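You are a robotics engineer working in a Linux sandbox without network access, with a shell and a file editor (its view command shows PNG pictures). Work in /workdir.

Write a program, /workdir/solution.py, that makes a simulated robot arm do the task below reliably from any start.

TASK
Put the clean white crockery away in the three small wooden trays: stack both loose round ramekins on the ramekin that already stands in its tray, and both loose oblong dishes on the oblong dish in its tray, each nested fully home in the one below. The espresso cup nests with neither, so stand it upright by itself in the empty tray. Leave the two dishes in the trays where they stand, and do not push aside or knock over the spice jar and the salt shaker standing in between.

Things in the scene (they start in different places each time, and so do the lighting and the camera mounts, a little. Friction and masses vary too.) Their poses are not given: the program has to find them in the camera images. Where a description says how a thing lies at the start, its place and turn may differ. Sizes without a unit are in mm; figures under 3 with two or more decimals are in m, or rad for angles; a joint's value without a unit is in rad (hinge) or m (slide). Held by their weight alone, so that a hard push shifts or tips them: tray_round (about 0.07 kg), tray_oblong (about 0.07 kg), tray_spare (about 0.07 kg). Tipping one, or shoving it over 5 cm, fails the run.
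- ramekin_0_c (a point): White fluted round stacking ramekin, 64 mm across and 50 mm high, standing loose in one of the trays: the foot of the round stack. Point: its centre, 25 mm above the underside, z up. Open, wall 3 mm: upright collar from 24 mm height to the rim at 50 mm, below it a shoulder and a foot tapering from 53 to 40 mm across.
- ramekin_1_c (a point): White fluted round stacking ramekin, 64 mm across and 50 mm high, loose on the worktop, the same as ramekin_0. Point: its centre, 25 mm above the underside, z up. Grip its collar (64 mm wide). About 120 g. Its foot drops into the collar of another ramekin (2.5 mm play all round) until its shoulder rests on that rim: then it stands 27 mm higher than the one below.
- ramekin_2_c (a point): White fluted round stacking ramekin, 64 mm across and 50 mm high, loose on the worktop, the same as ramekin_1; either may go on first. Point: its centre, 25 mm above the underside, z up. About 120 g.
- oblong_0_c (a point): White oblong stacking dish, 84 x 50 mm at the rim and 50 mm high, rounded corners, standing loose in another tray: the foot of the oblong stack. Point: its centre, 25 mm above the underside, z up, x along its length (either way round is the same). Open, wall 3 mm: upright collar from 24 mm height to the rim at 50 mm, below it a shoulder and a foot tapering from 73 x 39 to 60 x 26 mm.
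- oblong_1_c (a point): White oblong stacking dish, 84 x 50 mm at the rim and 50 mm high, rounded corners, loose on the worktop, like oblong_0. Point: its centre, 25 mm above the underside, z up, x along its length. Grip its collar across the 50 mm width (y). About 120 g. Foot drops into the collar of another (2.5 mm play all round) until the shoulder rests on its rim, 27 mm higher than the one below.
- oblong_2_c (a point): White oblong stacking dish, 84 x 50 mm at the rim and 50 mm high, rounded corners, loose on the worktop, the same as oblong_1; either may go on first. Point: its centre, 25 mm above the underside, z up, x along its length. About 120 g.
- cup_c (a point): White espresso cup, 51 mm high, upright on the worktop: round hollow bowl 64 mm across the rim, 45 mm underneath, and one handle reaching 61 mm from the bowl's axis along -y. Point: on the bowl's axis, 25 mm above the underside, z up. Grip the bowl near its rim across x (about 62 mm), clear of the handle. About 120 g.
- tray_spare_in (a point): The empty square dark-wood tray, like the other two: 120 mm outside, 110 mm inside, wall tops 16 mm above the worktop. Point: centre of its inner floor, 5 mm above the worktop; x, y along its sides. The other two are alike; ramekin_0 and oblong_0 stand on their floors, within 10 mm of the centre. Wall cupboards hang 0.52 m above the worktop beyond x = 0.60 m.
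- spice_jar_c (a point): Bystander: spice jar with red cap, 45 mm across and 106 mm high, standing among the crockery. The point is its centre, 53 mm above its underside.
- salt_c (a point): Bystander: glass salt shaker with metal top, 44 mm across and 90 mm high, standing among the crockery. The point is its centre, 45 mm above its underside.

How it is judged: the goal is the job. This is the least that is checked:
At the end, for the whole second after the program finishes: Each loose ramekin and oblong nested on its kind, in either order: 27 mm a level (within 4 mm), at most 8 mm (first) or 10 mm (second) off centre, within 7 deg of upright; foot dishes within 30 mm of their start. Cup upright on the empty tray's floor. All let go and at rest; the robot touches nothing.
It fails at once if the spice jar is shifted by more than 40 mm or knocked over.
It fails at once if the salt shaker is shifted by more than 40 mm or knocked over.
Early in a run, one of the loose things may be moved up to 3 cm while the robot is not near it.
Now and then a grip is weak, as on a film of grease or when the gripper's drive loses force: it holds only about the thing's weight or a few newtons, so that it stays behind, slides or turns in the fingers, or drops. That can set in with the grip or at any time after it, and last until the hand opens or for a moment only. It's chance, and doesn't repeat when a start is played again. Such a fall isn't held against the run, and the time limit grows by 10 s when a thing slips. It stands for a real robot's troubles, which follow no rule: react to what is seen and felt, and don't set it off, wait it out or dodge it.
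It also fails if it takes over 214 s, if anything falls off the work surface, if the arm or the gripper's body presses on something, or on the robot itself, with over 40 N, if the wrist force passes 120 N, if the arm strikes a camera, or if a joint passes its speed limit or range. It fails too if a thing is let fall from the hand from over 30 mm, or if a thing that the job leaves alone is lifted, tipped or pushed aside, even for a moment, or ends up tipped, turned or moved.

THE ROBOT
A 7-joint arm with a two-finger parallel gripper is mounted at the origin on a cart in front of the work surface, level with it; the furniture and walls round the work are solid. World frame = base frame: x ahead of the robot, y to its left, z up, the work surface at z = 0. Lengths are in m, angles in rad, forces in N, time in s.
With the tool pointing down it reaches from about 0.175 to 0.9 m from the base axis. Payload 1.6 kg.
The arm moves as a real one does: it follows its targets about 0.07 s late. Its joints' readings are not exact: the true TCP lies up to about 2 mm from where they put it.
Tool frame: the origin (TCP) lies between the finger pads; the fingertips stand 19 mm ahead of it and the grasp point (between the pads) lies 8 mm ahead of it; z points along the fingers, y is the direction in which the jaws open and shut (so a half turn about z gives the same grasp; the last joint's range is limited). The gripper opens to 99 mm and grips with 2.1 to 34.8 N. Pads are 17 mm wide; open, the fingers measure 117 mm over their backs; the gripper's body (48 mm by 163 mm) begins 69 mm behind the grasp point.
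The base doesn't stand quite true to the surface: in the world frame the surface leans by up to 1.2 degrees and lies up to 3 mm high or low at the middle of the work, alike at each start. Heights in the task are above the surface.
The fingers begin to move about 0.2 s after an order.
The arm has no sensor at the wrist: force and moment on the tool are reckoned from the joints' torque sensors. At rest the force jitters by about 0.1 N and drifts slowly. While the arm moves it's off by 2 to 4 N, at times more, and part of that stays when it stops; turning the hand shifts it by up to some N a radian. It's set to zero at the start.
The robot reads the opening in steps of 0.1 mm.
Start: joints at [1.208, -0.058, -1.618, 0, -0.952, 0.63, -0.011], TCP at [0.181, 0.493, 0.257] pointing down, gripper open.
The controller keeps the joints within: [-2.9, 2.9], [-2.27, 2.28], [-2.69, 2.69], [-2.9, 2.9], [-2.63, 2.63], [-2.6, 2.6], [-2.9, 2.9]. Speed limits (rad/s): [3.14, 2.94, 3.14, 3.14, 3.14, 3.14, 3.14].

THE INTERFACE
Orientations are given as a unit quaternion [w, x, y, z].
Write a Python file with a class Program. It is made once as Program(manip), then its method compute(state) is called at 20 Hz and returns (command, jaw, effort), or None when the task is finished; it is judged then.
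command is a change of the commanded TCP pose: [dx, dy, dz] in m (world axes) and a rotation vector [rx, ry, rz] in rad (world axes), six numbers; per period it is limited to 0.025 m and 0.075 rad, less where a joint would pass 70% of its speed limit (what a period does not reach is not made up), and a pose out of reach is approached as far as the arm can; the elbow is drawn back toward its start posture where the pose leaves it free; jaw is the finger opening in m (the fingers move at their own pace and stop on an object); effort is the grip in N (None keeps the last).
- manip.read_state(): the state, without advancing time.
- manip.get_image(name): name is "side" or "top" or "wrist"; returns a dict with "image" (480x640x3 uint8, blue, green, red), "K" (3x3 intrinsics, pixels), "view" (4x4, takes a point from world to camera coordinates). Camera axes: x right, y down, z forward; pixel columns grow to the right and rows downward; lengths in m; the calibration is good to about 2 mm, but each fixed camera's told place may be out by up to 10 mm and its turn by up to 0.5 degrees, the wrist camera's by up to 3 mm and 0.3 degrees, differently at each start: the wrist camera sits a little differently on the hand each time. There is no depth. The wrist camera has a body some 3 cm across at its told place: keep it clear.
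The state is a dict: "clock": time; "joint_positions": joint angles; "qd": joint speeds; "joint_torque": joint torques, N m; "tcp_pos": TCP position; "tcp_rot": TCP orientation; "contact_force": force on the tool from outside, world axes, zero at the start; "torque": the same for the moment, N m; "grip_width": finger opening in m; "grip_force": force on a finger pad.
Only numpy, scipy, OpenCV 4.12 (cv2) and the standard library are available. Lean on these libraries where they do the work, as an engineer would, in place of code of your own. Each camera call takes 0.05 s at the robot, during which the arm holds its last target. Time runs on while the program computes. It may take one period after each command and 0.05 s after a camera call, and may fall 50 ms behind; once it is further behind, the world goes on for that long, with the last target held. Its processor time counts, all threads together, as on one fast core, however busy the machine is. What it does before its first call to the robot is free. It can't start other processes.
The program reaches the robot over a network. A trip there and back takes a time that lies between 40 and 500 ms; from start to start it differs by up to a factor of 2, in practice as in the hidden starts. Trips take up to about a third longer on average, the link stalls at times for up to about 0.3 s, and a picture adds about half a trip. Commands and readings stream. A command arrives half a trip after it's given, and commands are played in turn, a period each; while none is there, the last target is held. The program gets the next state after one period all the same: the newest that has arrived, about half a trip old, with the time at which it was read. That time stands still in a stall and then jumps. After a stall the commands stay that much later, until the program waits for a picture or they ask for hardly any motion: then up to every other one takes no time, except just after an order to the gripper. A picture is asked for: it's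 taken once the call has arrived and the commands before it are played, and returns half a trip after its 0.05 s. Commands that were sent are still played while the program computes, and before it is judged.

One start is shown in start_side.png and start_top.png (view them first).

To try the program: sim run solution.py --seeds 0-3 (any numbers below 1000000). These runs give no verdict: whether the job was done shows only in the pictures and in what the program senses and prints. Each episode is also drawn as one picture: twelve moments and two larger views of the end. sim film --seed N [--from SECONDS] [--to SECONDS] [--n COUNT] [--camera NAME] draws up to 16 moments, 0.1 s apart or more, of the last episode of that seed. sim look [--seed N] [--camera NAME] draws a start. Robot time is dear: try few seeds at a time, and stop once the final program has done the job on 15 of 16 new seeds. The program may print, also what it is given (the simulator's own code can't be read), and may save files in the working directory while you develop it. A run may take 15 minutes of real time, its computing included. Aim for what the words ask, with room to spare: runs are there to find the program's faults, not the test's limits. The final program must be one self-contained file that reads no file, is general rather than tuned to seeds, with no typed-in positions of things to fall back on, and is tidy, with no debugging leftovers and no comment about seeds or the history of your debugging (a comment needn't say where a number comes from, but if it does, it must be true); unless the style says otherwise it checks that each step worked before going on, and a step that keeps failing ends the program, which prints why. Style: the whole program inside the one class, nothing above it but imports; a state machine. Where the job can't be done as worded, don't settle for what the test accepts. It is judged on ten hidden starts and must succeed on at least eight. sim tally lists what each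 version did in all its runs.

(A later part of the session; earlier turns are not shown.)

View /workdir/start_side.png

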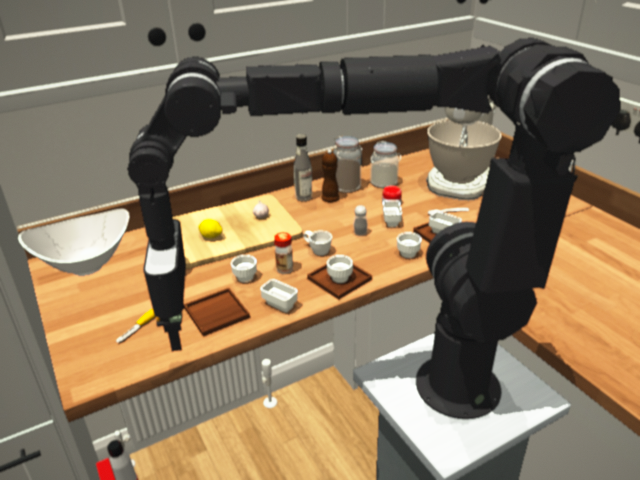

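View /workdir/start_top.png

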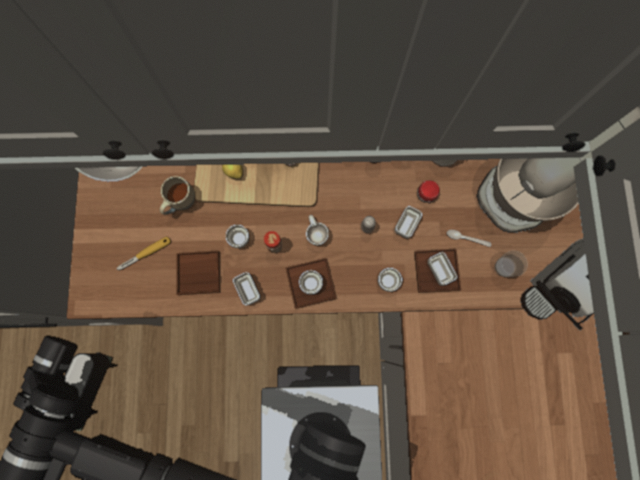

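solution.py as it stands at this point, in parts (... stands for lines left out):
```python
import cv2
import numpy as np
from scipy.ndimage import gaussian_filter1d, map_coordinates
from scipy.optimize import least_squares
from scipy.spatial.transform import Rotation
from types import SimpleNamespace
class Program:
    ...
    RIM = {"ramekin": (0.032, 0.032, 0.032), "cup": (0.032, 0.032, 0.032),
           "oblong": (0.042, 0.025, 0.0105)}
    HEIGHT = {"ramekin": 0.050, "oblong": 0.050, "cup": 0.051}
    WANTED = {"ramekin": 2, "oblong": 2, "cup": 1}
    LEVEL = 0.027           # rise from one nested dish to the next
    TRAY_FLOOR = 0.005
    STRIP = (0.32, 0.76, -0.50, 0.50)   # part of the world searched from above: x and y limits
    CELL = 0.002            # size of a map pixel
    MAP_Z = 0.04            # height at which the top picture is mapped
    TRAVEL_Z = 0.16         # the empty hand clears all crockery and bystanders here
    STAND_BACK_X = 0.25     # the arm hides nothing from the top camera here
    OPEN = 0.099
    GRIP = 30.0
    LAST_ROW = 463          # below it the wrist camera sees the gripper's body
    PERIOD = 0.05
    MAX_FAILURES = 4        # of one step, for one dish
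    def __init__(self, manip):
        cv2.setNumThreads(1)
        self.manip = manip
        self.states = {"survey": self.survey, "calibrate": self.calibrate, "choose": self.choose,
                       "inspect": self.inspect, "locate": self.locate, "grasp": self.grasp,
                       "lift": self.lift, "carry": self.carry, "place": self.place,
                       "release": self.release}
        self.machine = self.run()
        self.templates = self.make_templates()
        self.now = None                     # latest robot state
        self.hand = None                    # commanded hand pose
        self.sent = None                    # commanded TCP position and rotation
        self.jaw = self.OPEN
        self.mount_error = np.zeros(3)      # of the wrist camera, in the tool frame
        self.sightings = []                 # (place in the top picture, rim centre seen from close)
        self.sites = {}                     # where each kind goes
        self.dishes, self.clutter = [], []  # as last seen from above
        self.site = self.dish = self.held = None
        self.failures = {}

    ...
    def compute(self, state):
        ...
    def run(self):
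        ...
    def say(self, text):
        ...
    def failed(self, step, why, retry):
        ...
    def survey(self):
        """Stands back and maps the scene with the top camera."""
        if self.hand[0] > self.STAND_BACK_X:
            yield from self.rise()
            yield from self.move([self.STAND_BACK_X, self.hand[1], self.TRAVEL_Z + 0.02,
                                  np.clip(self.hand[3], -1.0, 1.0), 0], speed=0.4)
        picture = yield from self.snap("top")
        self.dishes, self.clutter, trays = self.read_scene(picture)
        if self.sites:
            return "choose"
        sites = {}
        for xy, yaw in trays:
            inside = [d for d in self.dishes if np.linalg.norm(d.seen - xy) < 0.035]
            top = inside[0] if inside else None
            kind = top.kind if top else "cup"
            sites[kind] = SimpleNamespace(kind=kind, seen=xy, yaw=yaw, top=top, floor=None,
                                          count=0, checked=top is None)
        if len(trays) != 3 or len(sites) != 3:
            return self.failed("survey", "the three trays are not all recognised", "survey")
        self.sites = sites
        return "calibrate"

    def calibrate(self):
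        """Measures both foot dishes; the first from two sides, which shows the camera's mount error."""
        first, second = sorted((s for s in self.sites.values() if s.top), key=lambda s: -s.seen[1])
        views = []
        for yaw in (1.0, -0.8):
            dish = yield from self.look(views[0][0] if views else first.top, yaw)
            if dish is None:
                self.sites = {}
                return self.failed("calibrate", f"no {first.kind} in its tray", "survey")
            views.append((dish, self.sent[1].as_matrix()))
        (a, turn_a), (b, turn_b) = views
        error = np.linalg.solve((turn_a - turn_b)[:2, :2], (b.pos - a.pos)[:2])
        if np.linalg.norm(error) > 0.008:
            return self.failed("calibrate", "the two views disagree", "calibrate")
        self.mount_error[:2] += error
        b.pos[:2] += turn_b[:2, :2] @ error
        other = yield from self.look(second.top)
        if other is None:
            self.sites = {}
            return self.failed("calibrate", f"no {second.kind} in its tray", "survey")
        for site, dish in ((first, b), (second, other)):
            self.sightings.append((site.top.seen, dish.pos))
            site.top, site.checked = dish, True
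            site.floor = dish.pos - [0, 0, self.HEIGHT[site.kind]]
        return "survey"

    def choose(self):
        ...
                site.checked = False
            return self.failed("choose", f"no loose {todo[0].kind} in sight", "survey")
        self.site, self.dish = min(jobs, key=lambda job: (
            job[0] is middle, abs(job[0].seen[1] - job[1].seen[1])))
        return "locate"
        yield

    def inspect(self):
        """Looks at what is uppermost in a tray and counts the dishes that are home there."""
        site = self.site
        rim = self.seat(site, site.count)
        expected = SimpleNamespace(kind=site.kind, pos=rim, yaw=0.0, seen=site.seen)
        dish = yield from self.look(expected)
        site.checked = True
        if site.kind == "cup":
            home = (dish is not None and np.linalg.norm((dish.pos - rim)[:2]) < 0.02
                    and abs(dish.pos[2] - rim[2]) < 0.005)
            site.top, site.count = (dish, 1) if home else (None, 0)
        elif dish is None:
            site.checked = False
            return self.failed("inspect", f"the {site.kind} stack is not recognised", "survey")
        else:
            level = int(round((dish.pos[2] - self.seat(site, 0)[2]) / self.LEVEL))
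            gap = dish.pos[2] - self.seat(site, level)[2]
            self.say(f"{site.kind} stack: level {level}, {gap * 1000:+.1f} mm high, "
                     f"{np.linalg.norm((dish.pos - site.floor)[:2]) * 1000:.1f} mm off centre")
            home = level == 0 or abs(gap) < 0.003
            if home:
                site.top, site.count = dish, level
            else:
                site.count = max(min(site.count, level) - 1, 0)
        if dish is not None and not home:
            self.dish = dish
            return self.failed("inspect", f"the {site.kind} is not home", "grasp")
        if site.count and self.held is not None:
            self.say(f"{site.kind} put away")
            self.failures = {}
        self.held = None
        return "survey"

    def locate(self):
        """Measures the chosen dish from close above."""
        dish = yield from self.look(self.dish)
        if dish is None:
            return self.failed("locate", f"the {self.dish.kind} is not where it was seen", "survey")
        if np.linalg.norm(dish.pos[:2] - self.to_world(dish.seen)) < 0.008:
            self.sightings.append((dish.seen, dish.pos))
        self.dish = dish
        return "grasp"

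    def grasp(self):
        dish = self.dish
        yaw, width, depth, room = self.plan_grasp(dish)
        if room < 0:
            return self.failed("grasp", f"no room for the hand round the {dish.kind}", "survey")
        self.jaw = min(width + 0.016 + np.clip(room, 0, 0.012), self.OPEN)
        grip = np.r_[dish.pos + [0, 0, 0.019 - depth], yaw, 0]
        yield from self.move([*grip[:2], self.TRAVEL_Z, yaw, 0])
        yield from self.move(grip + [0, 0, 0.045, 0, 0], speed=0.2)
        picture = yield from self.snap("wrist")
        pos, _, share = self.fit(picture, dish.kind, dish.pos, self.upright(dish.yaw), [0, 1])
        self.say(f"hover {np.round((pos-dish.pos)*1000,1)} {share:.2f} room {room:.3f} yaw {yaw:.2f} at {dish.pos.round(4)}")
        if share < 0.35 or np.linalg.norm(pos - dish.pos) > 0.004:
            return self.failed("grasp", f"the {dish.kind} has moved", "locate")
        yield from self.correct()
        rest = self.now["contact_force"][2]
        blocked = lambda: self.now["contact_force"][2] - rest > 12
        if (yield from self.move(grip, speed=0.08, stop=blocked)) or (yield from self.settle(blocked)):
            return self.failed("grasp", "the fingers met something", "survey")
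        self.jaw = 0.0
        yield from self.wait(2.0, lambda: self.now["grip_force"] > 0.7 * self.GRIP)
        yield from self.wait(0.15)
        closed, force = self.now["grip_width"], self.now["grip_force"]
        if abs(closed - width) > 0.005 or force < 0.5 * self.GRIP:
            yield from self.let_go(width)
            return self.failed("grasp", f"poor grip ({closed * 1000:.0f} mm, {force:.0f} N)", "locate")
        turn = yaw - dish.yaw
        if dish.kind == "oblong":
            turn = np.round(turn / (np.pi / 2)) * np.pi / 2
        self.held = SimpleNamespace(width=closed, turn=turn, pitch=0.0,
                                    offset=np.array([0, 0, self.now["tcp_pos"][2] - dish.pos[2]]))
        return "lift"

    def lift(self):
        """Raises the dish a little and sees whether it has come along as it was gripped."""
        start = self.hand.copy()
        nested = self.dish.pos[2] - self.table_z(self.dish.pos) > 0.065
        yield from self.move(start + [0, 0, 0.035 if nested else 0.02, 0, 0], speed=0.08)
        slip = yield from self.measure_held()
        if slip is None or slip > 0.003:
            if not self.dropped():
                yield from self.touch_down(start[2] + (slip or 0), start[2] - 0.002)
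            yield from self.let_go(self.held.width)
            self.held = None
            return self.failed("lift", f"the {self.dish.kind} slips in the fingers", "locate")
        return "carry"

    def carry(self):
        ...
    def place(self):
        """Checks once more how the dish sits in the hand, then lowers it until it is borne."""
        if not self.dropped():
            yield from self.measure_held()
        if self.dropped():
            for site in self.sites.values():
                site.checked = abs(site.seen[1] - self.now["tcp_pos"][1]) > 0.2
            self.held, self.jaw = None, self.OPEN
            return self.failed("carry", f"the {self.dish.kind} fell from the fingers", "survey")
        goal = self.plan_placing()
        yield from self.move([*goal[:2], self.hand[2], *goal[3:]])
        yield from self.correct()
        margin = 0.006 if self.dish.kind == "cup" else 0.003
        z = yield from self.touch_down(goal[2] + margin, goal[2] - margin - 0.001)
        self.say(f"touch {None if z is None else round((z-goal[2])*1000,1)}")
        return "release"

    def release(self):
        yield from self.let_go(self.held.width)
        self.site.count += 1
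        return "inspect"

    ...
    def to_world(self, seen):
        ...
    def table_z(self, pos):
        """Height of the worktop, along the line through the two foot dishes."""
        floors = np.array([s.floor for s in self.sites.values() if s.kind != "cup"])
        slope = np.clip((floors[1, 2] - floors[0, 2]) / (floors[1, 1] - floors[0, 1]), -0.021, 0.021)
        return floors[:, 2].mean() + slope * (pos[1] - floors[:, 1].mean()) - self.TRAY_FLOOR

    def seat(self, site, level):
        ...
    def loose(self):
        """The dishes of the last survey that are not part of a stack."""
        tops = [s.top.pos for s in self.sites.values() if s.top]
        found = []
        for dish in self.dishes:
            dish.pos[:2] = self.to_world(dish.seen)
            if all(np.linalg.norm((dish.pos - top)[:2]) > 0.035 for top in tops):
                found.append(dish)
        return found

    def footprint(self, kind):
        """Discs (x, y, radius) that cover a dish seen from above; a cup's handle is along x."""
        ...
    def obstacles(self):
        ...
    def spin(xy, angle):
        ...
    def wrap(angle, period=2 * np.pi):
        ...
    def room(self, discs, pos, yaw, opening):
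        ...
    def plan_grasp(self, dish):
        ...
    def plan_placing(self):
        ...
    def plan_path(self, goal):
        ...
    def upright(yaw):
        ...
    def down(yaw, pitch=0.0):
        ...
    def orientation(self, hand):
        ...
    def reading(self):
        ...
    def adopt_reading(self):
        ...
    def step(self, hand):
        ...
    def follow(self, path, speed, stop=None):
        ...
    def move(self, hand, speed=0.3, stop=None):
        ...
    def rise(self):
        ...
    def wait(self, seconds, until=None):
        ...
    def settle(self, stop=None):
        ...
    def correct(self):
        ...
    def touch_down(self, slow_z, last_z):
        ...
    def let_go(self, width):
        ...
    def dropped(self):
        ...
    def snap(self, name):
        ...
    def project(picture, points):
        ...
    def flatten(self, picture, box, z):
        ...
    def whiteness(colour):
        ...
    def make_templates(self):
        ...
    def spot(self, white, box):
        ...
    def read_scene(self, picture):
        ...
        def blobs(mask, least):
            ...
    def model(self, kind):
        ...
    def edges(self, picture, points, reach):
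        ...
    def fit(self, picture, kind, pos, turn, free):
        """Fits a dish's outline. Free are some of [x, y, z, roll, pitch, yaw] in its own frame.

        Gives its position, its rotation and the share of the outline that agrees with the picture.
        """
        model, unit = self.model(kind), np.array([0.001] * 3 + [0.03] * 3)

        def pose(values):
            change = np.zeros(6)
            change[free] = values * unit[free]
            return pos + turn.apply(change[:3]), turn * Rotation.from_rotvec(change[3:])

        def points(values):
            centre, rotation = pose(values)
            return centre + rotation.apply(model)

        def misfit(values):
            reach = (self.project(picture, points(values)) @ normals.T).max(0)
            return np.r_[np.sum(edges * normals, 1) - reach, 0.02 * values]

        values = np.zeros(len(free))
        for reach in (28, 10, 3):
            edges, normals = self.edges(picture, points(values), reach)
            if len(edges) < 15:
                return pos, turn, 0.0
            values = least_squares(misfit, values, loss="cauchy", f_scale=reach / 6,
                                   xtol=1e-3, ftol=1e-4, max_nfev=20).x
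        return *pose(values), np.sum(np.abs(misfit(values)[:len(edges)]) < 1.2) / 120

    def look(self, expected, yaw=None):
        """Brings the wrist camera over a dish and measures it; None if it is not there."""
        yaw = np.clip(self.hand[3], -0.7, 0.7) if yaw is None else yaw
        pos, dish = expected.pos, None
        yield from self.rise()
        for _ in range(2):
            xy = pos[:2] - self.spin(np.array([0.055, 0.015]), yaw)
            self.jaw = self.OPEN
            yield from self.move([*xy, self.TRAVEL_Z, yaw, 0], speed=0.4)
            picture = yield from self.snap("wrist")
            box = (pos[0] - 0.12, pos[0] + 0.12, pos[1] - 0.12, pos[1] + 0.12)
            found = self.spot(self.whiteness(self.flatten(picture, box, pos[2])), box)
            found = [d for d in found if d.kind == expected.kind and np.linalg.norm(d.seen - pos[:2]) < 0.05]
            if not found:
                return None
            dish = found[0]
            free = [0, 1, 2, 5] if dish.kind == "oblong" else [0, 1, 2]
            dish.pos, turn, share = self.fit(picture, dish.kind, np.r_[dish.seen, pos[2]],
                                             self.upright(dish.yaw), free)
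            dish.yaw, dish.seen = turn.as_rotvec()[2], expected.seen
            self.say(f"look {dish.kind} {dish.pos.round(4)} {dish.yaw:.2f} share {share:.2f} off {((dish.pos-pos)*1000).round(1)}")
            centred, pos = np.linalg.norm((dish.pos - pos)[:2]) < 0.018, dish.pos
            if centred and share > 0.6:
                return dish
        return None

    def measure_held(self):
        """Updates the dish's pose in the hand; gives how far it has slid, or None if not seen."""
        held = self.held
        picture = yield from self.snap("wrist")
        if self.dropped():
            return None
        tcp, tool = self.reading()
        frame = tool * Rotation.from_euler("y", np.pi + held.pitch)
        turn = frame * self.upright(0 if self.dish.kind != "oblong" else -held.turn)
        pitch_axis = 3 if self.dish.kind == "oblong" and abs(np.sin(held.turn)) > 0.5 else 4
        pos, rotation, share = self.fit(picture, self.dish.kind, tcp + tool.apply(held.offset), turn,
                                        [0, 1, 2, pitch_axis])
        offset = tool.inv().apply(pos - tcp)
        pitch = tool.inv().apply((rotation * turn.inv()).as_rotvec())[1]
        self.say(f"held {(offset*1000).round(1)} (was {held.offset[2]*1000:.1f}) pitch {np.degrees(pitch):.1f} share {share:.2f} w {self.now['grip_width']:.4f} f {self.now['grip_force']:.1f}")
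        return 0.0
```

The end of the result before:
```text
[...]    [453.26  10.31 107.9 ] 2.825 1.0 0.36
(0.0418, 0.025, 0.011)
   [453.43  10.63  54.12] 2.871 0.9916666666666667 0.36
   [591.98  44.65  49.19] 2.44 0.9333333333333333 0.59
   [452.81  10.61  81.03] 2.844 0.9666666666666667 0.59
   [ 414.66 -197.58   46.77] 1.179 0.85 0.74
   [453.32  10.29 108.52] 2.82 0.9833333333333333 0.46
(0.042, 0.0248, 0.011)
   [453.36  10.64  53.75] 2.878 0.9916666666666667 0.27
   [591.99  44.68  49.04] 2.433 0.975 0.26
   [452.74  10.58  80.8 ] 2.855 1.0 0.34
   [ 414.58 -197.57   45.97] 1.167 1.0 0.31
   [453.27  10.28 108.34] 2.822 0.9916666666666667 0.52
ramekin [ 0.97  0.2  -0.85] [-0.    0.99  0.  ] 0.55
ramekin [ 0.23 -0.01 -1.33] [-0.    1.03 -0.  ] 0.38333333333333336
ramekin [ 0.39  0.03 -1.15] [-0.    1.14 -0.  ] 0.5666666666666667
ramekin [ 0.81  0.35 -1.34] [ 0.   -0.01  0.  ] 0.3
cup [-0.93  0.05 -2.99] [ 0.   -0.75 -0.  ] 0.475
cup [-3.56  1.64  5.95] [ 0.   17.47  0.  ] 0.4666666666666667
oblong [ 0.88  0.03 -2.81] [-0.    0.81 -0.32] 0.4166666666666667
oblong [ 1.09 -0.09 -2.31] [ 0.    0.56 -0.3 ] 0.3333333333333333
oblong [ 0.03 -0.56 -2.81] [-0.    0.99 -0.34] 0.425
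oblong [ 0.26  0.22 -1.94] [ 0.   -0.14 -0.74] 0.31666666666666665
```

```bash
cd /workdir; python3 - <<'E'
s=open('solution.py').read()
def rep(a,b):
    global s
    assert s.count(a)==1,a
    s=s.replace(a,b)
def between(a,b,new):
    global s
    i=s.index(a); j=s.index(b,i) if b else len(s)
    s=s[:i]+new+s[j:]
rep("for reach in (28, 10, 3):","for reach in (28, 10, 5, 3):")
rep("xtol=1e-3, ftol=1e-4, max_nfev=20","ftol=1e-5, max_nfev=25")
rep('''            yield from self.move([self.STAND_BACK_X, self.hand[1], self.TRAVEL_Z + 0.02,
''','''            y = np.copysign(np.clip(abs(self.hand[1]), 0.18, 0.32), self.hand[1])
            yield from self.move([self.STAND_BACK_X, y, self.TRAVEL_Z + 0.02,
''')
rep("        self.sites = {}                     # where","        self.ground = []                    # measured points of the worktop\n        self.sites = {}                     # where")
rep('''            site.floor = dish.pos - [0, 0, self.HEIGHT[site.kind]]
''','''            site.floor = dish.pos - [0, 0, self.HEIGHT[site.kind]]
            self.ground.append(site.floor - [0, 0, self.TRAY_FLOOR])
''')
between("    def inspect(self)","    def grasp(self)",'''    def inspect(self):
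        """Looks at what is uppermost in a tray and counts the dishes that are home there."""
        site = self.site
        rim = self.seat(site, site.count + (self.held is not None))
        dish = yield from self.look(SimpleNamespace(kind=site.kind, pos=rim, seen=site.seen))
        before, self.held = site.count, None
        if dish is None and site.kind != "cup":
            site.checked = False
            return self.failed("inspect", f"the {site.kind} stack is not recognised", "survey")
        site.checked = True
        if dish is None:
            site.top, site.count = None, 0
            return "survey"
        if site.kind == "cup":
            level, limits = 1, (0.018, 0.008)
        else:
            level = max(round((dish.pos[2] - self.seat(site, 0)[2]) / self.LEVEL), 0)
            limits = (0.006, 0.003) if level else (0.03, 0.008)
        error = dish.pos - self.seat(site, level)
        aside = np.linalg.norm(error[:2])
        report = f"{site.kind} at level {level}, {aside * 1000:.1f} mm aside, {error[2] * 1000:+.1f} mm up"
        if aside > limits[0] or abs(error[2]) > limits[1] or level > self.WANTED[site.kind]:
            self.dish = dish
            return self.failed("inspect", report + ": not home", "grasp")
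        self.say(report)
        site.top, site.count = dish, level
        if level > before:
            self.failures = {}
        return "survey"

    def locate(self):
        """Measures the chosen dish from close above."""
        dish = yield from self.look(self.dish)
        if dish is None:
            return self.failed("locate", f"the {self.dish.kind} is not where it was seen", "survey")
        foot = dish.pos - [0, 0, self.HEIGHT[dish.kind]]
        if abs(foot[2] - self.table_z(foot)) < 0.006:
            self.ground.append(foot)
            if np.linalg.norm(dish.pos[:2] - self.to_world(dish.seen)) < 0.008:
                self.sightings.append((dish.seen, dish.pos))
        self.dish = dish
        return "grasp"

''')
between('''        """Height of the worktop''',"    def seat",'''        """Height of the worktop: a plane through its measured points, level where they say little."""
        points = np.array(self.ground)
        middle = points.mean(0)
        spread = points - middle
        slope = np.linalg.solve(spread[:, :2].T @ spread[:, :2] + 0.01 * np.eye(2),
                                spread[:, :2].T @ spread[:, 2])
        return middle[2] + slope @ (pos[:2] - middle[:2])

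''')
rep('''        if slip is None or slip > 0.003:
            if not self.dropped():
                yield from self.touch_down(start[2] + (slip or 0), start[2] - 0.002)
''','''        if slip is None or slip > 0.005 or self.now["grip_force"] < 0.5 * self.GRIP:
            if not self.dropped():
                yield from self.touch_down(start[2] + 0.003 + (0.02 if slip is None else slip), start[2])
''')
rep('''        yield from self.move([*goal[:2], self.hand[2], *goal[3:]])
        yield from self.correct()
        margin = 0.006 if self.dish.kind == "cup" else 0.003
        z = yield from self.touch_down(goal[2] + margin, goal[2] - margin - 0.001)
''','''        above = max(self.hand[2], goal[2] + (0.015 if self.dish.kind == "cup" else 0.032))
        yield from self.move([*goal[:2], above, *goal[3:]], speed=0.1)
        yield from self.correct()
        margin = 0.006 if self.dish.kind == "cup" else 0.004
        z = yield from self.touch_down(goal[2] + margin, goal[2] - margin)
''')
rep("        self.site.count += 1\n","")
rep('''            found = self.spot(self.whiteness(self.flatten(picture, box, pos[2])), box)
            found = [d for d in found if d.kind == expected.kind and np.linalg.norm(d.seen - pos[:2]) < 0.05]
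            if not found:
                return None
            dish = found[0]
''','''            found = []
            for z in pos[2] + np.array([0, -1, 1]) * self.LEVEL:
                if not any(d.score > 0.85 for d, _ in found):
                    found += [(d, z) for d in self.spot(self.whiteness(self.flatten(picture, box, z)), box)
                              if d.kind == expected.kind and np.linalg.norm(d.seen - pos[:2]) < 0.05]
            if not found:
                return None
            dish, z = max(found, key=lambda match: match[0].score)
''')
rep("np.r_[dish.seen, pos[2]]","np.r_[dish.seen, z]")
between("    def measure_held",None,'''    def measure_held(self):
        """Updates the dish's pose in the hand; gives how far it has slid down, or None if not seen."""
        held, kind = self.held, self.dish.kind
        picture = yield from self.snap("wrist")
        if self.dropped():
            return None
        tcp, tool = self.reading()
        turn = tool * Rotation.from_euler("y", np.pi + held.pitch)
        free = [0, 1, 2, 4]
        if kind == "oblong":
            turn = turn * self.upright(-held.turn)
            free = [0, 1, 2, 3 if abs(np.sin(held.turn)) > 0.5 else 4, 5]
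        fits = [self.fit(picture, kind, tcp + tool.apply(held.offset + [0, 0, slid]), turn, free)
                for slid in (0, 0.012)]
        pos, rotation, share = fits[int(fits[1][2] > fits[0][2] + 0.05)]
        shift = tool.inv().apply(pos - tcp) - held.offset
        pitch = tool.inv().apply((rotation * turn.inv()).as_rotvec())[1]
        self.say(f"held {(shift*1000).round(1)} pitch {np.degrees(pitch):.1f} share {share:.2f} w {self.now['grip_width']:.4f} f {self.now['grip_force']:.1f}")
        if share < 0.2 or abs(held.pitch + pitch) > 0.6:
            return None
        if np.linalg.norm(shift) < 0.002 or (np.linalg.norm(shift) < 0.0045 and shift[2] < 0 and abs(pitch) < 0.08):
            return 0.0
        self.say(f"the {kind} has slid {shift[2] * 1000:.0f} mm and turned {np.degrees(pitch):.0f} deg")
        held.offset, held.pitch = held.offset + shift * [1, 0, 1], held.pitch + pitch
        return max(shift[2], 0.0)
''')
open('solution.py','w').write(s)
E
cat solution.py devtail.py > dev.py; sim run dev.py --seeds 3-6
```

```text
seed 3: ran (99.47 s, 0.38 s of it while the program computed)
  peaks (forces smoothed over 0.04 s; joint_speed as a share of its limit): {'wrist_N': 18.45, 'joint_speed': 0.45}
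  printed:
    d/r_1799219771483.pkl
       3.2 s  look ramekin [ 0.44   -0.0235  0.0543] 0.00 share 1.00 off [-2.   8.5  4.3]
       5.9 s  look ramekin [ 0.4403 -0.0242  0.055 ] 0.00 share 1.00 off [ 0.3 -0.7  0.6]
       7.9 s  look oblong [ 0.4655 -0.3086  0.052 ] 2.60 share 1.00 off [-2.5 11.4  2. ]
      11.1 s  look oblong [ 0.4572 -0.171   0.0475] 2.06 share 1.00 off [-0.4 -0.7 -2.5]
      13.2 s  hover [-0.2  1.2  0. ] 0.97 room 0.019 yaw -1.08 at [ 0.4572 -0.171   0.0475]
      16.2 s  held [ 0.2 -0.5 -2. ] pitch 1.0 share 0.56 w 0.0496 f 30.0
      18.2 s  held [ 0.4 -1.  -0.8] pitch 0.3 share 0.42 w 0.0496 f 30.0
      21.0 s  touch 0.0
      23.5 s  look oblong [ 0.4649 -0.3087  0.0796] 2.60 share 1.00 off [-0.6 -0.1  0.6]
      23.5 s  oblong at level 1, 0.6 mm aside, +0.6 mm up
      27.1 s  look oblong [ 0.5601 -0.0048  0.0499] 1.22 share 1.00 off [ 1.2 -1.2 -0.1]
      30.3 s  hover [ 0.7 -0.4  0. ] 1.00 room 0.040 yaw 1.22 at [ 0.5601 -0.0048  0.0499]
      33.5 s  held [-0.  -0.9 -1.7] pitch 0.4 share 0.56 w 0.0496 f 30.0
      36.5 s  held [ 0.  -0.6 -1.2] pitch -0.2 share 0.42 w 0.0496 f 30.0
      39.3 s  touch 0.6
      41.6 s  look oblong [ 0.4649 -0.3093  0.1072] 2.60 share 1.00 off [-0.  -0.6  1.2]
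      41.6 s  oblong at level 2, 0.6 mm aside, +1.2 mm up
      45.0 s  look cup [ 0.6211 -0.337   0.0497] 0.94 share 0.90 off [ 1.   2.9 -1.3]
      48.1 s  hover [0.7 0.2 0. ] 0.78 room 0.021 yaw 0.94 at [ 0.6211 -0.337   0.0497]
      51.5 s  held [-1.4 -0.4 -2.2] pitch 2.1 share 0.52 w 0.0615 f 30.0
      55.9 s  held [-1.5  0.2 -1. ] pitch 2.2 share 0.59 w 0.0615 f 30.0
      58.5 s  touch -0.0
      61.1 s  look cup [0.4441 0.3273 0.0584] 0.94 share 0.87 off [-4.8 -6.4  0.7]
      61.1 s  cup at level 1, 8.0 mm aside, +0.7 mm up
      64.4 s  look ramekin [0.4791 0.1753 0.0505] 0.00 share 1.00 off [1.5 0.9 0.5]
      66.7 s  hover [-0.8  0.4  0. ] 0.78 room 0.022 yaw 0.00 at [0.4791 0.1753 0.0505]
      69.8 s  held [ 0.7 -0.6 -1.4] pitch -0.5 share 0.62 w 0.0635 f 30.0
      72.0 s  held [-0.6 -0.4 60.5] pitch -0.5 share 0.51 w 0.0635 f 30.0
      72.0 s  the ramekin has slid 61 mm and turned -1 deg
      76.2 s  touch None
      78.4 s  look ramekin [ 0.4371 -0.0261  0.082 ] 0.00 share 1.00 off [-2.8 -2.1  0. ]
      78.4 s  ramekin at level 1, 3.5 mm aside, +0.0 mm up
      82.3 s  look ramekin [0.5661 0.2021 0.0517] 0.00 share 1.00 off [ 0.4 -0.3  1.7]
      84.8 s  hover [ 0.3 -0.2  0. ] 0.83 room 0.022 yaw 0.90 at [0.5661 0.2021 0.0517]
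      87.9 s  held [ 0.2 -0.9 -1.5] pitch -1.0 share 0.64 w 0.0635 f 30.0
      91.2 s  held [-1.1 -0.2 -1.8] pitch 1.1 share 0.35 w 0.0635 f 30.0
      94.1 s  touch -0.7
      96.4 s  look ramekin [ 0.4378 -0.0257  0.109 ] 0.00 share 1.00 off [0.6 0.3 0.1]
      96.4 s  ramekin at level 2, 0.7 mm aside, +0.1 mm up
      98.0 s  done: everything is put away
seed 4: ran (114.87 s, 0.23 s of it while the program computed)
  peaks (forces smoothed over 0.04 s; joint_speed as a share of its limit): {'wrist_N': 19.09, 'joint_speed': 0.4}
  printed:
    d/r_1799219771468.pkl
       2.4 s  look ramekin [0.4364 0.3647 0.0531] 0.00 share 1.00 off [ 4.4 -3.3  3.1]
       5.2 s  look ramekin [0.4366 0.364  0.0537] 0.00 share 1.00 off [ 0.2 -0.7  0.6]
       7.3 s  look oblong [0.4415 0.003  0.05  ] 0.18 share 1.00 off [ 7.5 -3.  -0. ]
      11.3 s  look cup [ 0.5597 -0.2448  0.0455] 0.00 share 0.89 off [ 1.4 -0.8 -5.5]
      13.7 s  hover [-0.2  0.2  0. ] 0.65 room 0.005 yaw 0.00 at [ 0.5597 -0.2448  0.0455]
      16.9 s  held [-1.1 -0.1 -2.9] pitch -1.2 share 0.47 w 0.0612 f 29.9
      18.9 s  held [-0.8 -0.2 -2.7] pitch -1.0 share 0.48 w 0.0612 f 29.9
      21.7 s  touch -0.5
      24.2 s  look cup [ 0.4162 -0.2994  0.0495] 0.00 share 0.85 off [-8.5  0.2  0.2]
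      24.2 s  cup at level 1, 8.5 mm aside, +0.2 mm up
      28.3 s  look ramekin [0.579  0.2518 0.0479] 0.00 share 1.00 off [-0.5  0.2 -2.1]
      30.6 s  hover [-0.4 -0.4  0. ] 0.80 room 0.014 yaw 0.60 at [0.579  0.2518 0.0479]
      33.9 s  held [ 0.  -0.7 -1.9] pitch 1.1 share 0.48 w 0.0635 f 30.0
      36.1 s  held [-1.5 -0.1 -2.8] pitch 2.7 share 0.29 w 0.0635 f 30.0
      39.3 s  touch None
      41.9 s  look ramekin [0.4364 0.3641 0.0805] 0.00 share 1.00 off [ 0.2 -0.1 -0.2]
      41.9 s  ramekin at level 1, 0.3 mm aside, -0.2 mm up
      46.0 s  look ramekin [ 0.4648 -0.1714  0.0438] 0.00 share 1.00 off [ 0.1 -0.1 -6.2]
      48.2 s  hover [-0.6 -0.2  0. ] 0.77 room 0.047 yaw 0.00 at [ 0.4648 -0.1714  0.0438]
      51.9 s  held [-1.2 -0.6 -2. ] pitch 2.3 share 0.52 w 0.0635 f 30.0
      55.8 s  held [-1.2 -0.1 -3.5] pitch 0.8 share 0.42 w 0.0635 f 30.0
      58.7 s  touch -0.9
      61.0 s  look ramekin [0.4364 0.364  0.1082] 0.00 share 1.00 off [ 0.  -0.2  0.4]
      61.0 s  ramekin at level 2, 0.2 mm aside, +0.4 mm up
      64.8 s  look oblong [ 0.5738 -0.0524  0.05  ] 2.09 share 0.34 off [ 2. -0. -0.]
      65.6 s  look oblong [ 0.5738 -0.0524  0.05  ] 2.09 share 0.35 off [-0. -0. -0.]
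      65.6 s  locate: the oblong is not where it was seen
      69.3 s  look oblong [ 0.5738 -0.0524  0.05  ] 2.09 share 0.35 off [ 2. -0. -0.]
      70.1 s  look oblong [ 0.573  -0.0527  0.045 ] 2.11 share 1.00 off [-0.8 -0.2 -5. ]
      72.8 s  hover [-0.7  1.1  0. ] 0.77 room 0.041 yaw -1.04 at [ 0.573  -0.0527  0.045 ]
      76.5 s  held [6.1 0.3 5.5] pitch -17.1 share 0.38 w 0.0496 f 30.0
      76.5 s  the oblong has slid 5 mm and turned -17 deg
      79.7 s  lift: the oblong slips in the fingers
      82.0 s  look oblong [ 0.5726 -0.0529  0.0453] 2.10 share 1.00 off [-0.4 -0.2  0.3]
      84.0 s  hover [-0.7  1.   0. ] 0.90 room 0.042 yaw -1.04 at [ 0.5726 -0.0529  0.0453]
      87.7 s  held [6.  0.3 5.7] pitch -16.9 share 0.39 w 0.0496 f 30.0
      87.7 s  the oblong has slid 6 mm and turned -17 deg
      90.8 s  lift: the oblong slips in the fingers
      93.1 s  look oblong [ 0.5721 -0.0531  0.0454] 2.10 share 1.00 off [-0.5 -0.2  0.1]
      95.1 s  hover [-0.7  1.   0. ] 0.93 room 0.042 yaw -1.04 at [ 0.5721 -0.0531  0.0454]
      98.8 s  held [6.  0.2 5.9] pitch -16.8 share 0.40 w 0.0496 f 30.0
      98.8 s  the oblong has slid 6 mm and turned -17 deg
     102.1 s  lift: the oblong slips in the fingers
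     104.4 s  look oblong [ 0.5716 -0.0533  0.0454] 2.10 share 1.00 off [-0.5 -0.2  0. ]
     106.5 s  hover [-0.7  1.   0. ] 0.89 room 0.042 yaw -1.04 at [ 0.5716 -0.0533  0.0454]
     110.1 s  held [6.  0.1 5.8] pitch -16.8 share 0.40 w 0.0496 f 30.0
     110.1 s  the oblong has slid 6 mm and turned -17 deg
     113.3 s  lift: the oblong slips in the fingers
     113.3 s  stopped, 'lift' keeps failing: the oblong slips in the fingers
seed 5: ran (109.96 s, 0.37 s of it while the program computed)
  peaks (forces smoothed over 0.04 s; joint_speed as a share of its limit): {'wrist_N': 20.81, 'joint_speed': 0.42}
  printed:
    d/r_1799219771468.pkl
       2.5 s  look oblong [0.4708 0.3219 0.0534] -0.07 share 0.96 off [-1.2 -0.1  3.4]
       5.3 s  look oblong [0.4696 0.3184 0.0538] -0.07 share 0.94 off [-1.2 -3.5  0.5]
       7.9 s  look ramekin [ 0.4575 -0.2539  0.0504] 0.00 share 1.00 off [1.5 0.1 0.4]
      11.3 s  look ramekin [ 0.5742 -0.2743  0.0457] 0.00 share 1.00 off [ 1.2 -1.1 -4.3]
      13.2 s  hover [-0.3  1.   0. ] 0.89 room 0.021 yaw -0.60 at [ 0.5742 -0.2743  0.0457]
      16.5 s  held [ 1.3 -0.  19. ] pitch 0.7 share 0.76 w 0.0637 f 2.4
      16.5 s  the ramekin has slid 19 mm and turned 1 deg
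      20.8 s  lift: the ramekin slips in the fingers
      22.9 s  look ramekin [ 0.573  -0.2744  0.0458] 0.00 share 1.00 off [-1.2 -0.1  0.1]
      24.8 s  hover [-0.3  0.9  0. ] 0.90 room 0.021 yaw -0.60 at [ 0.573  -0.2744  0.0458]
      28.5 s  held [ 0.2 -0.1 -1.4] pitch 0.8 share 0.54 w 0.0635 f 30.0
      30.4 s  held [-0.5 -0.  -1.5] pitch 2.3 share 0.35 w 0.0635 f 30.0
      33.3 s  touch -0.4
      35.7 s  look ramekin [ 0.4572 -0.2541  0.0778] 0.00 share 1.00 off [-0.3 -0.2  0.4]
      35.7 s  ramekin at level 1, 0.3 mm aside, +0.4 mm up
      39.5 s  look oblong [0.4188 0.1657 0.0469] 0.99 share 0.89 off [ 0.3  1.1 -3.1]
      42.6 s  hover [-0.5 -0.1  0. ] 0.97 room 0.035 yaw 0.99 at [0.4188 0.1657 0.0469]
      45.7 s  held [-0.1 -0.4 -1.7] pitch 0.6 share 0.53 w 0.0496 f 30.0
      48.0 s  held [2.  0.3 2.3] pitch -4.9 share 0.28 w 0.0496 f 30.0
      48.0 s  the oblong has slid 2 mm and turned -5 deg
      51.6 s  touch -0.4
      54.2 s  look oblong [0.4689 0.3205 0.0812] -0.08 share 0.95 off [ 0.1 -0.2  0.4]
      54.2 s  oblong at level 1, 0.2 mm aside, +0.4 mm up
      58.0 s  look oblong [0.5788 0.0384 0.0469] 0.62 share 0.93 off [ 1.4  0.3 -3.1]
      60.3 s  hover [-0.5  0.1  0. ] 0.85 room 0.017 yaw 0.62 at [0.5788 0.0384 0.0469]
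      63.6 s  held [ 0.1 -0.2 -2.2] pitch 0.5 share 0.55 w 0.0496 f 30.0
      66.4 s  held [ 0.4 -0.2  2. ] pitch 0.1 share 0.39 w 0.0496 f 30.0
      66.4 s  the oblong has slid 2 mm and turned 0 deg
      69.2 s  touch 0.9
      71.5 s  look oblong [0.4699 0.3203 0.1088] -0.07 share 0.96 off [ 0.9 -0.2  1. ]
      71.5 s  oblong at level 2, 1.0 mm aside, +1.0 mm up
      74.9 s  look ramekin [0.5874 0.2911 0.05  ] 0.00 share 1.00 off [-0.6  0.9  0. ]
      77.6 s  hover [-0.5  1.3  0. ] 0.93 room 0.000 yaw -1.20 at [0.5874 0.2911 0.05  ]
      81.0 s  held [ 1.2  0.2 -1.4] pitch 1.3 share 0.53 w 0.0635 f 30.0
      85.0 s  held [ 0.3 -0.3 -1.5] pitch -0.3 share 0.25 w 0.0635 f 30.0
      87.9 s  touch -0.1
      90.8 s  look ramekin [ 0.457  -0.2537  0.1051] 0.00 share 0.98 off [-0.2  0.4  0.7]
      90.8 s  ramekin at level 2, 0.5 mm aside, +0.7 mm up
      93.9 s  look cup [ 0.4571 -0.1057  0.0476] -1.36 share 0.89 off [ 0.6 -1.1 -3.4]
      96.2 s  hover [0.1 0.9 0. ] 0.84 room 0.031 yaw -1.36 at [ 0.4571 -0.1057  0.0476]
      99.3 s  held [ 0.1  0.7 -1.4] pitch 0.1 share 0.42 w 0.0615 f 30.0
     101.2 s  held [ 0.5  0.4 -1.6] pitch -1.1 share 0.45 w 0.0615 f 30.0
     103.8 s  touch 0.4
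     106.9 s  look cup [0.4442 0.0469 0.0539] -1.31 share 0.88 off [-1.4  8.2  0.9]
     106.9 s  cup at level 1, 8.3 mm aside, +0.9 mm up
     108.4 s  done: everything is put away
seed 6: ran (108.82 s, 0.39 s of it while the program computed)
  peaks (forces smoothed over 0.04 s; joint_speed as a share of its limit): {'wrist_N': 26.52, 'joint_speed': 0.39}
  printed:
    d/r_1799219771468.pkl
       2.5 s  look oblong [0.4434 0.3493 0.057 ] 2.78 share 0.98 off [ 1.4 -0.7  7. ]
       5.2 s  look oblong [0.4421 0.3495 0.0572] 2.78 share 0.98 off [-1.3  0.2  0.2]
       8.1 s  look ramekin [ 0.4324 -0.3094  0.0533] 0.00 share 1.00 off [-3.6  6.6  3.3]
      11.4 s  look ramekin [ 0.4109 -0.1158  0.0488] 0.00 share 1.00 off [ 0.9 -2.4 -1.2]
      13.8 s  hover [-0.4  0.3  0. ] 0.90 room 0.069 yaw 0.00 at [ 0.4109 -0.1158  0.0488]
      17.9 s  lift: the ramekin slips in the fingers
      19.9 s  look ramekin [ 0.4111 -0.1151  0.0485] 0.00 share 1.00 off [ 0.2  0.7 -0.3]
      21.9 s  hover [-0.5  0.   0. ] 0.83 room 0.069 yaw 0.00 at [ 0.4111 -0.1151  0.0485]
      25.1 s  held [-0.3 -0.6 -1.5] pitch 0.7 share 0.40 w 0.0635 f 30.0
      27.4 s  held [-1.1 -0.6 -2.1] pitch 1.6 share 0.49 w 0.0635 f 30.0
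      30.2 s  touch -0.6
      32.8 s  look ramekin [ 0.4323 -0.3093  0.0804] 0.00 share 1.00 off [-0.   0.   0.1]
      32.8 s  ramekin at level 1, 0.1 mm aside, +0.1 mm up
      36.4 s  look oblong [ 0.5652 -0.024   0.05  ] 1.92 share 1.00 off [-0.6  0.1  0. ]
      39.2 s  hover [-0.7  1.2  0. ] 0.97 room 0.032 yaw -1.22 at [ 0.5652 -0.024   0.05  ]
      42.4 s  held [ 1.2 -0.4 -1.8] pitch -0.3 share 0.56 w 0.0496 f 29.9
      45.5 s  held [ 1.2 -0.6 -1. ] pitch 0.3 share 0.40 w 0.0496 f 29.9
      48.3 s  touch -0.3
      50.9 s  look oblong [0.4427 0.3499 0.0848] 2.78 share 0.98 off [-0.1 -0.   0.6]
      50.9 s  oblong at level 1, 0.1 mm aside, +0.6 mm up
      54.0 s  look ramekin [0.4032 0.148  0.0504] 0.00 share 1.00 off [1.3 0.6 0.4]
      56.1 s  hover [-0.9  0.2  0. ] 0.72 room 0.052 yaw 0.00 at [0.4032 0.148  0.0504]
      59.3 s  held [-0.2 -0.4 -1.3] pitch 2.3 share 0.45 w 0.0635 f 30.0
      62.6 s  held [-0.4 -0.7 -1.9] pitch 2.0 share 0.49 w 0.0635 f 30.0
      65.5 s  touch -0.3
      67.9 s  look ramekin [ 0.432  -0.3094  0.1078] 0.00 share 0.99 off [-0.3 -0.   0.6]
      67.9 s  ramekin at level 2, 0.3 mm aside, +0.6 mm up
      71.4 s  look oblong [ 0.564  -0.2967  0.0476] 1.99 share 0.87 off [ 1.8  1.1 -2.4]
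      74.1 s  hover [-0.5  1.1  0. ] 0.68 room 0.015 yaw -1.15 at [ 0.564  -0.2967  0.0476]
      77.8 s  held [ 0.5 -0.4  3.8] pitch 0.2 share 0.62 w 0.0496 f 30.0
      77.8 s  the oblong has slid 4 mm and turned 0 deg
      82.3 s  held [-0.1 -0.7  0.7] pitch 0.1 share 0.45 w 0.0496 f 30.0
      85.0 s  touch 1.5
      87.3 s  look oblong [0.4434 0.3495 0.1125] 2.78 share 0.97 off [ 0.7 -0.4  1.2]
      87.3 s  oblong at level 2, 0.8 mm aside, +1.2 mm up
      90.5 s  look cup [0.5226 0.2385 0.0532] 1.15 share 0.90 off [-1.   0.3  2.2]
      93.5 s  hover [-0.1  0.3  0. ] 0.70 room 0.022 yaw 1.15 at [0.5226 0.2385 0.0532]
      97.3 s  held [-1.3 -0.3 -1.7] pitch 1.3 share 0.57 w 0.0615 f 30.0
      99.7 s  held [-1.1 -0.8 -2.5] pitch 1.5 share 0.59 w 0.0615 f 30.0
     102.6 s  touch -0.2
     105.6 s  look cup [0.437  0.0256 0.0566] 1.20 share 0.87 off [-2.9 -7.6  0.5]
     105.6 s  cup at level 1, 8.1 mm aside, +0.5 mm up
     107.2 s  done: everything is put away
seed 3 drawn, picture: /workdir/pics/film_8_3.png
seed 4 drawn, picture: /workdir/pics/film_8_4.png
seed 5 drawn, picture: /workdir/pics/film_8_5.png
seed 6 drawn, picture: /workdir/pics/film_8_6.png
4 run
```

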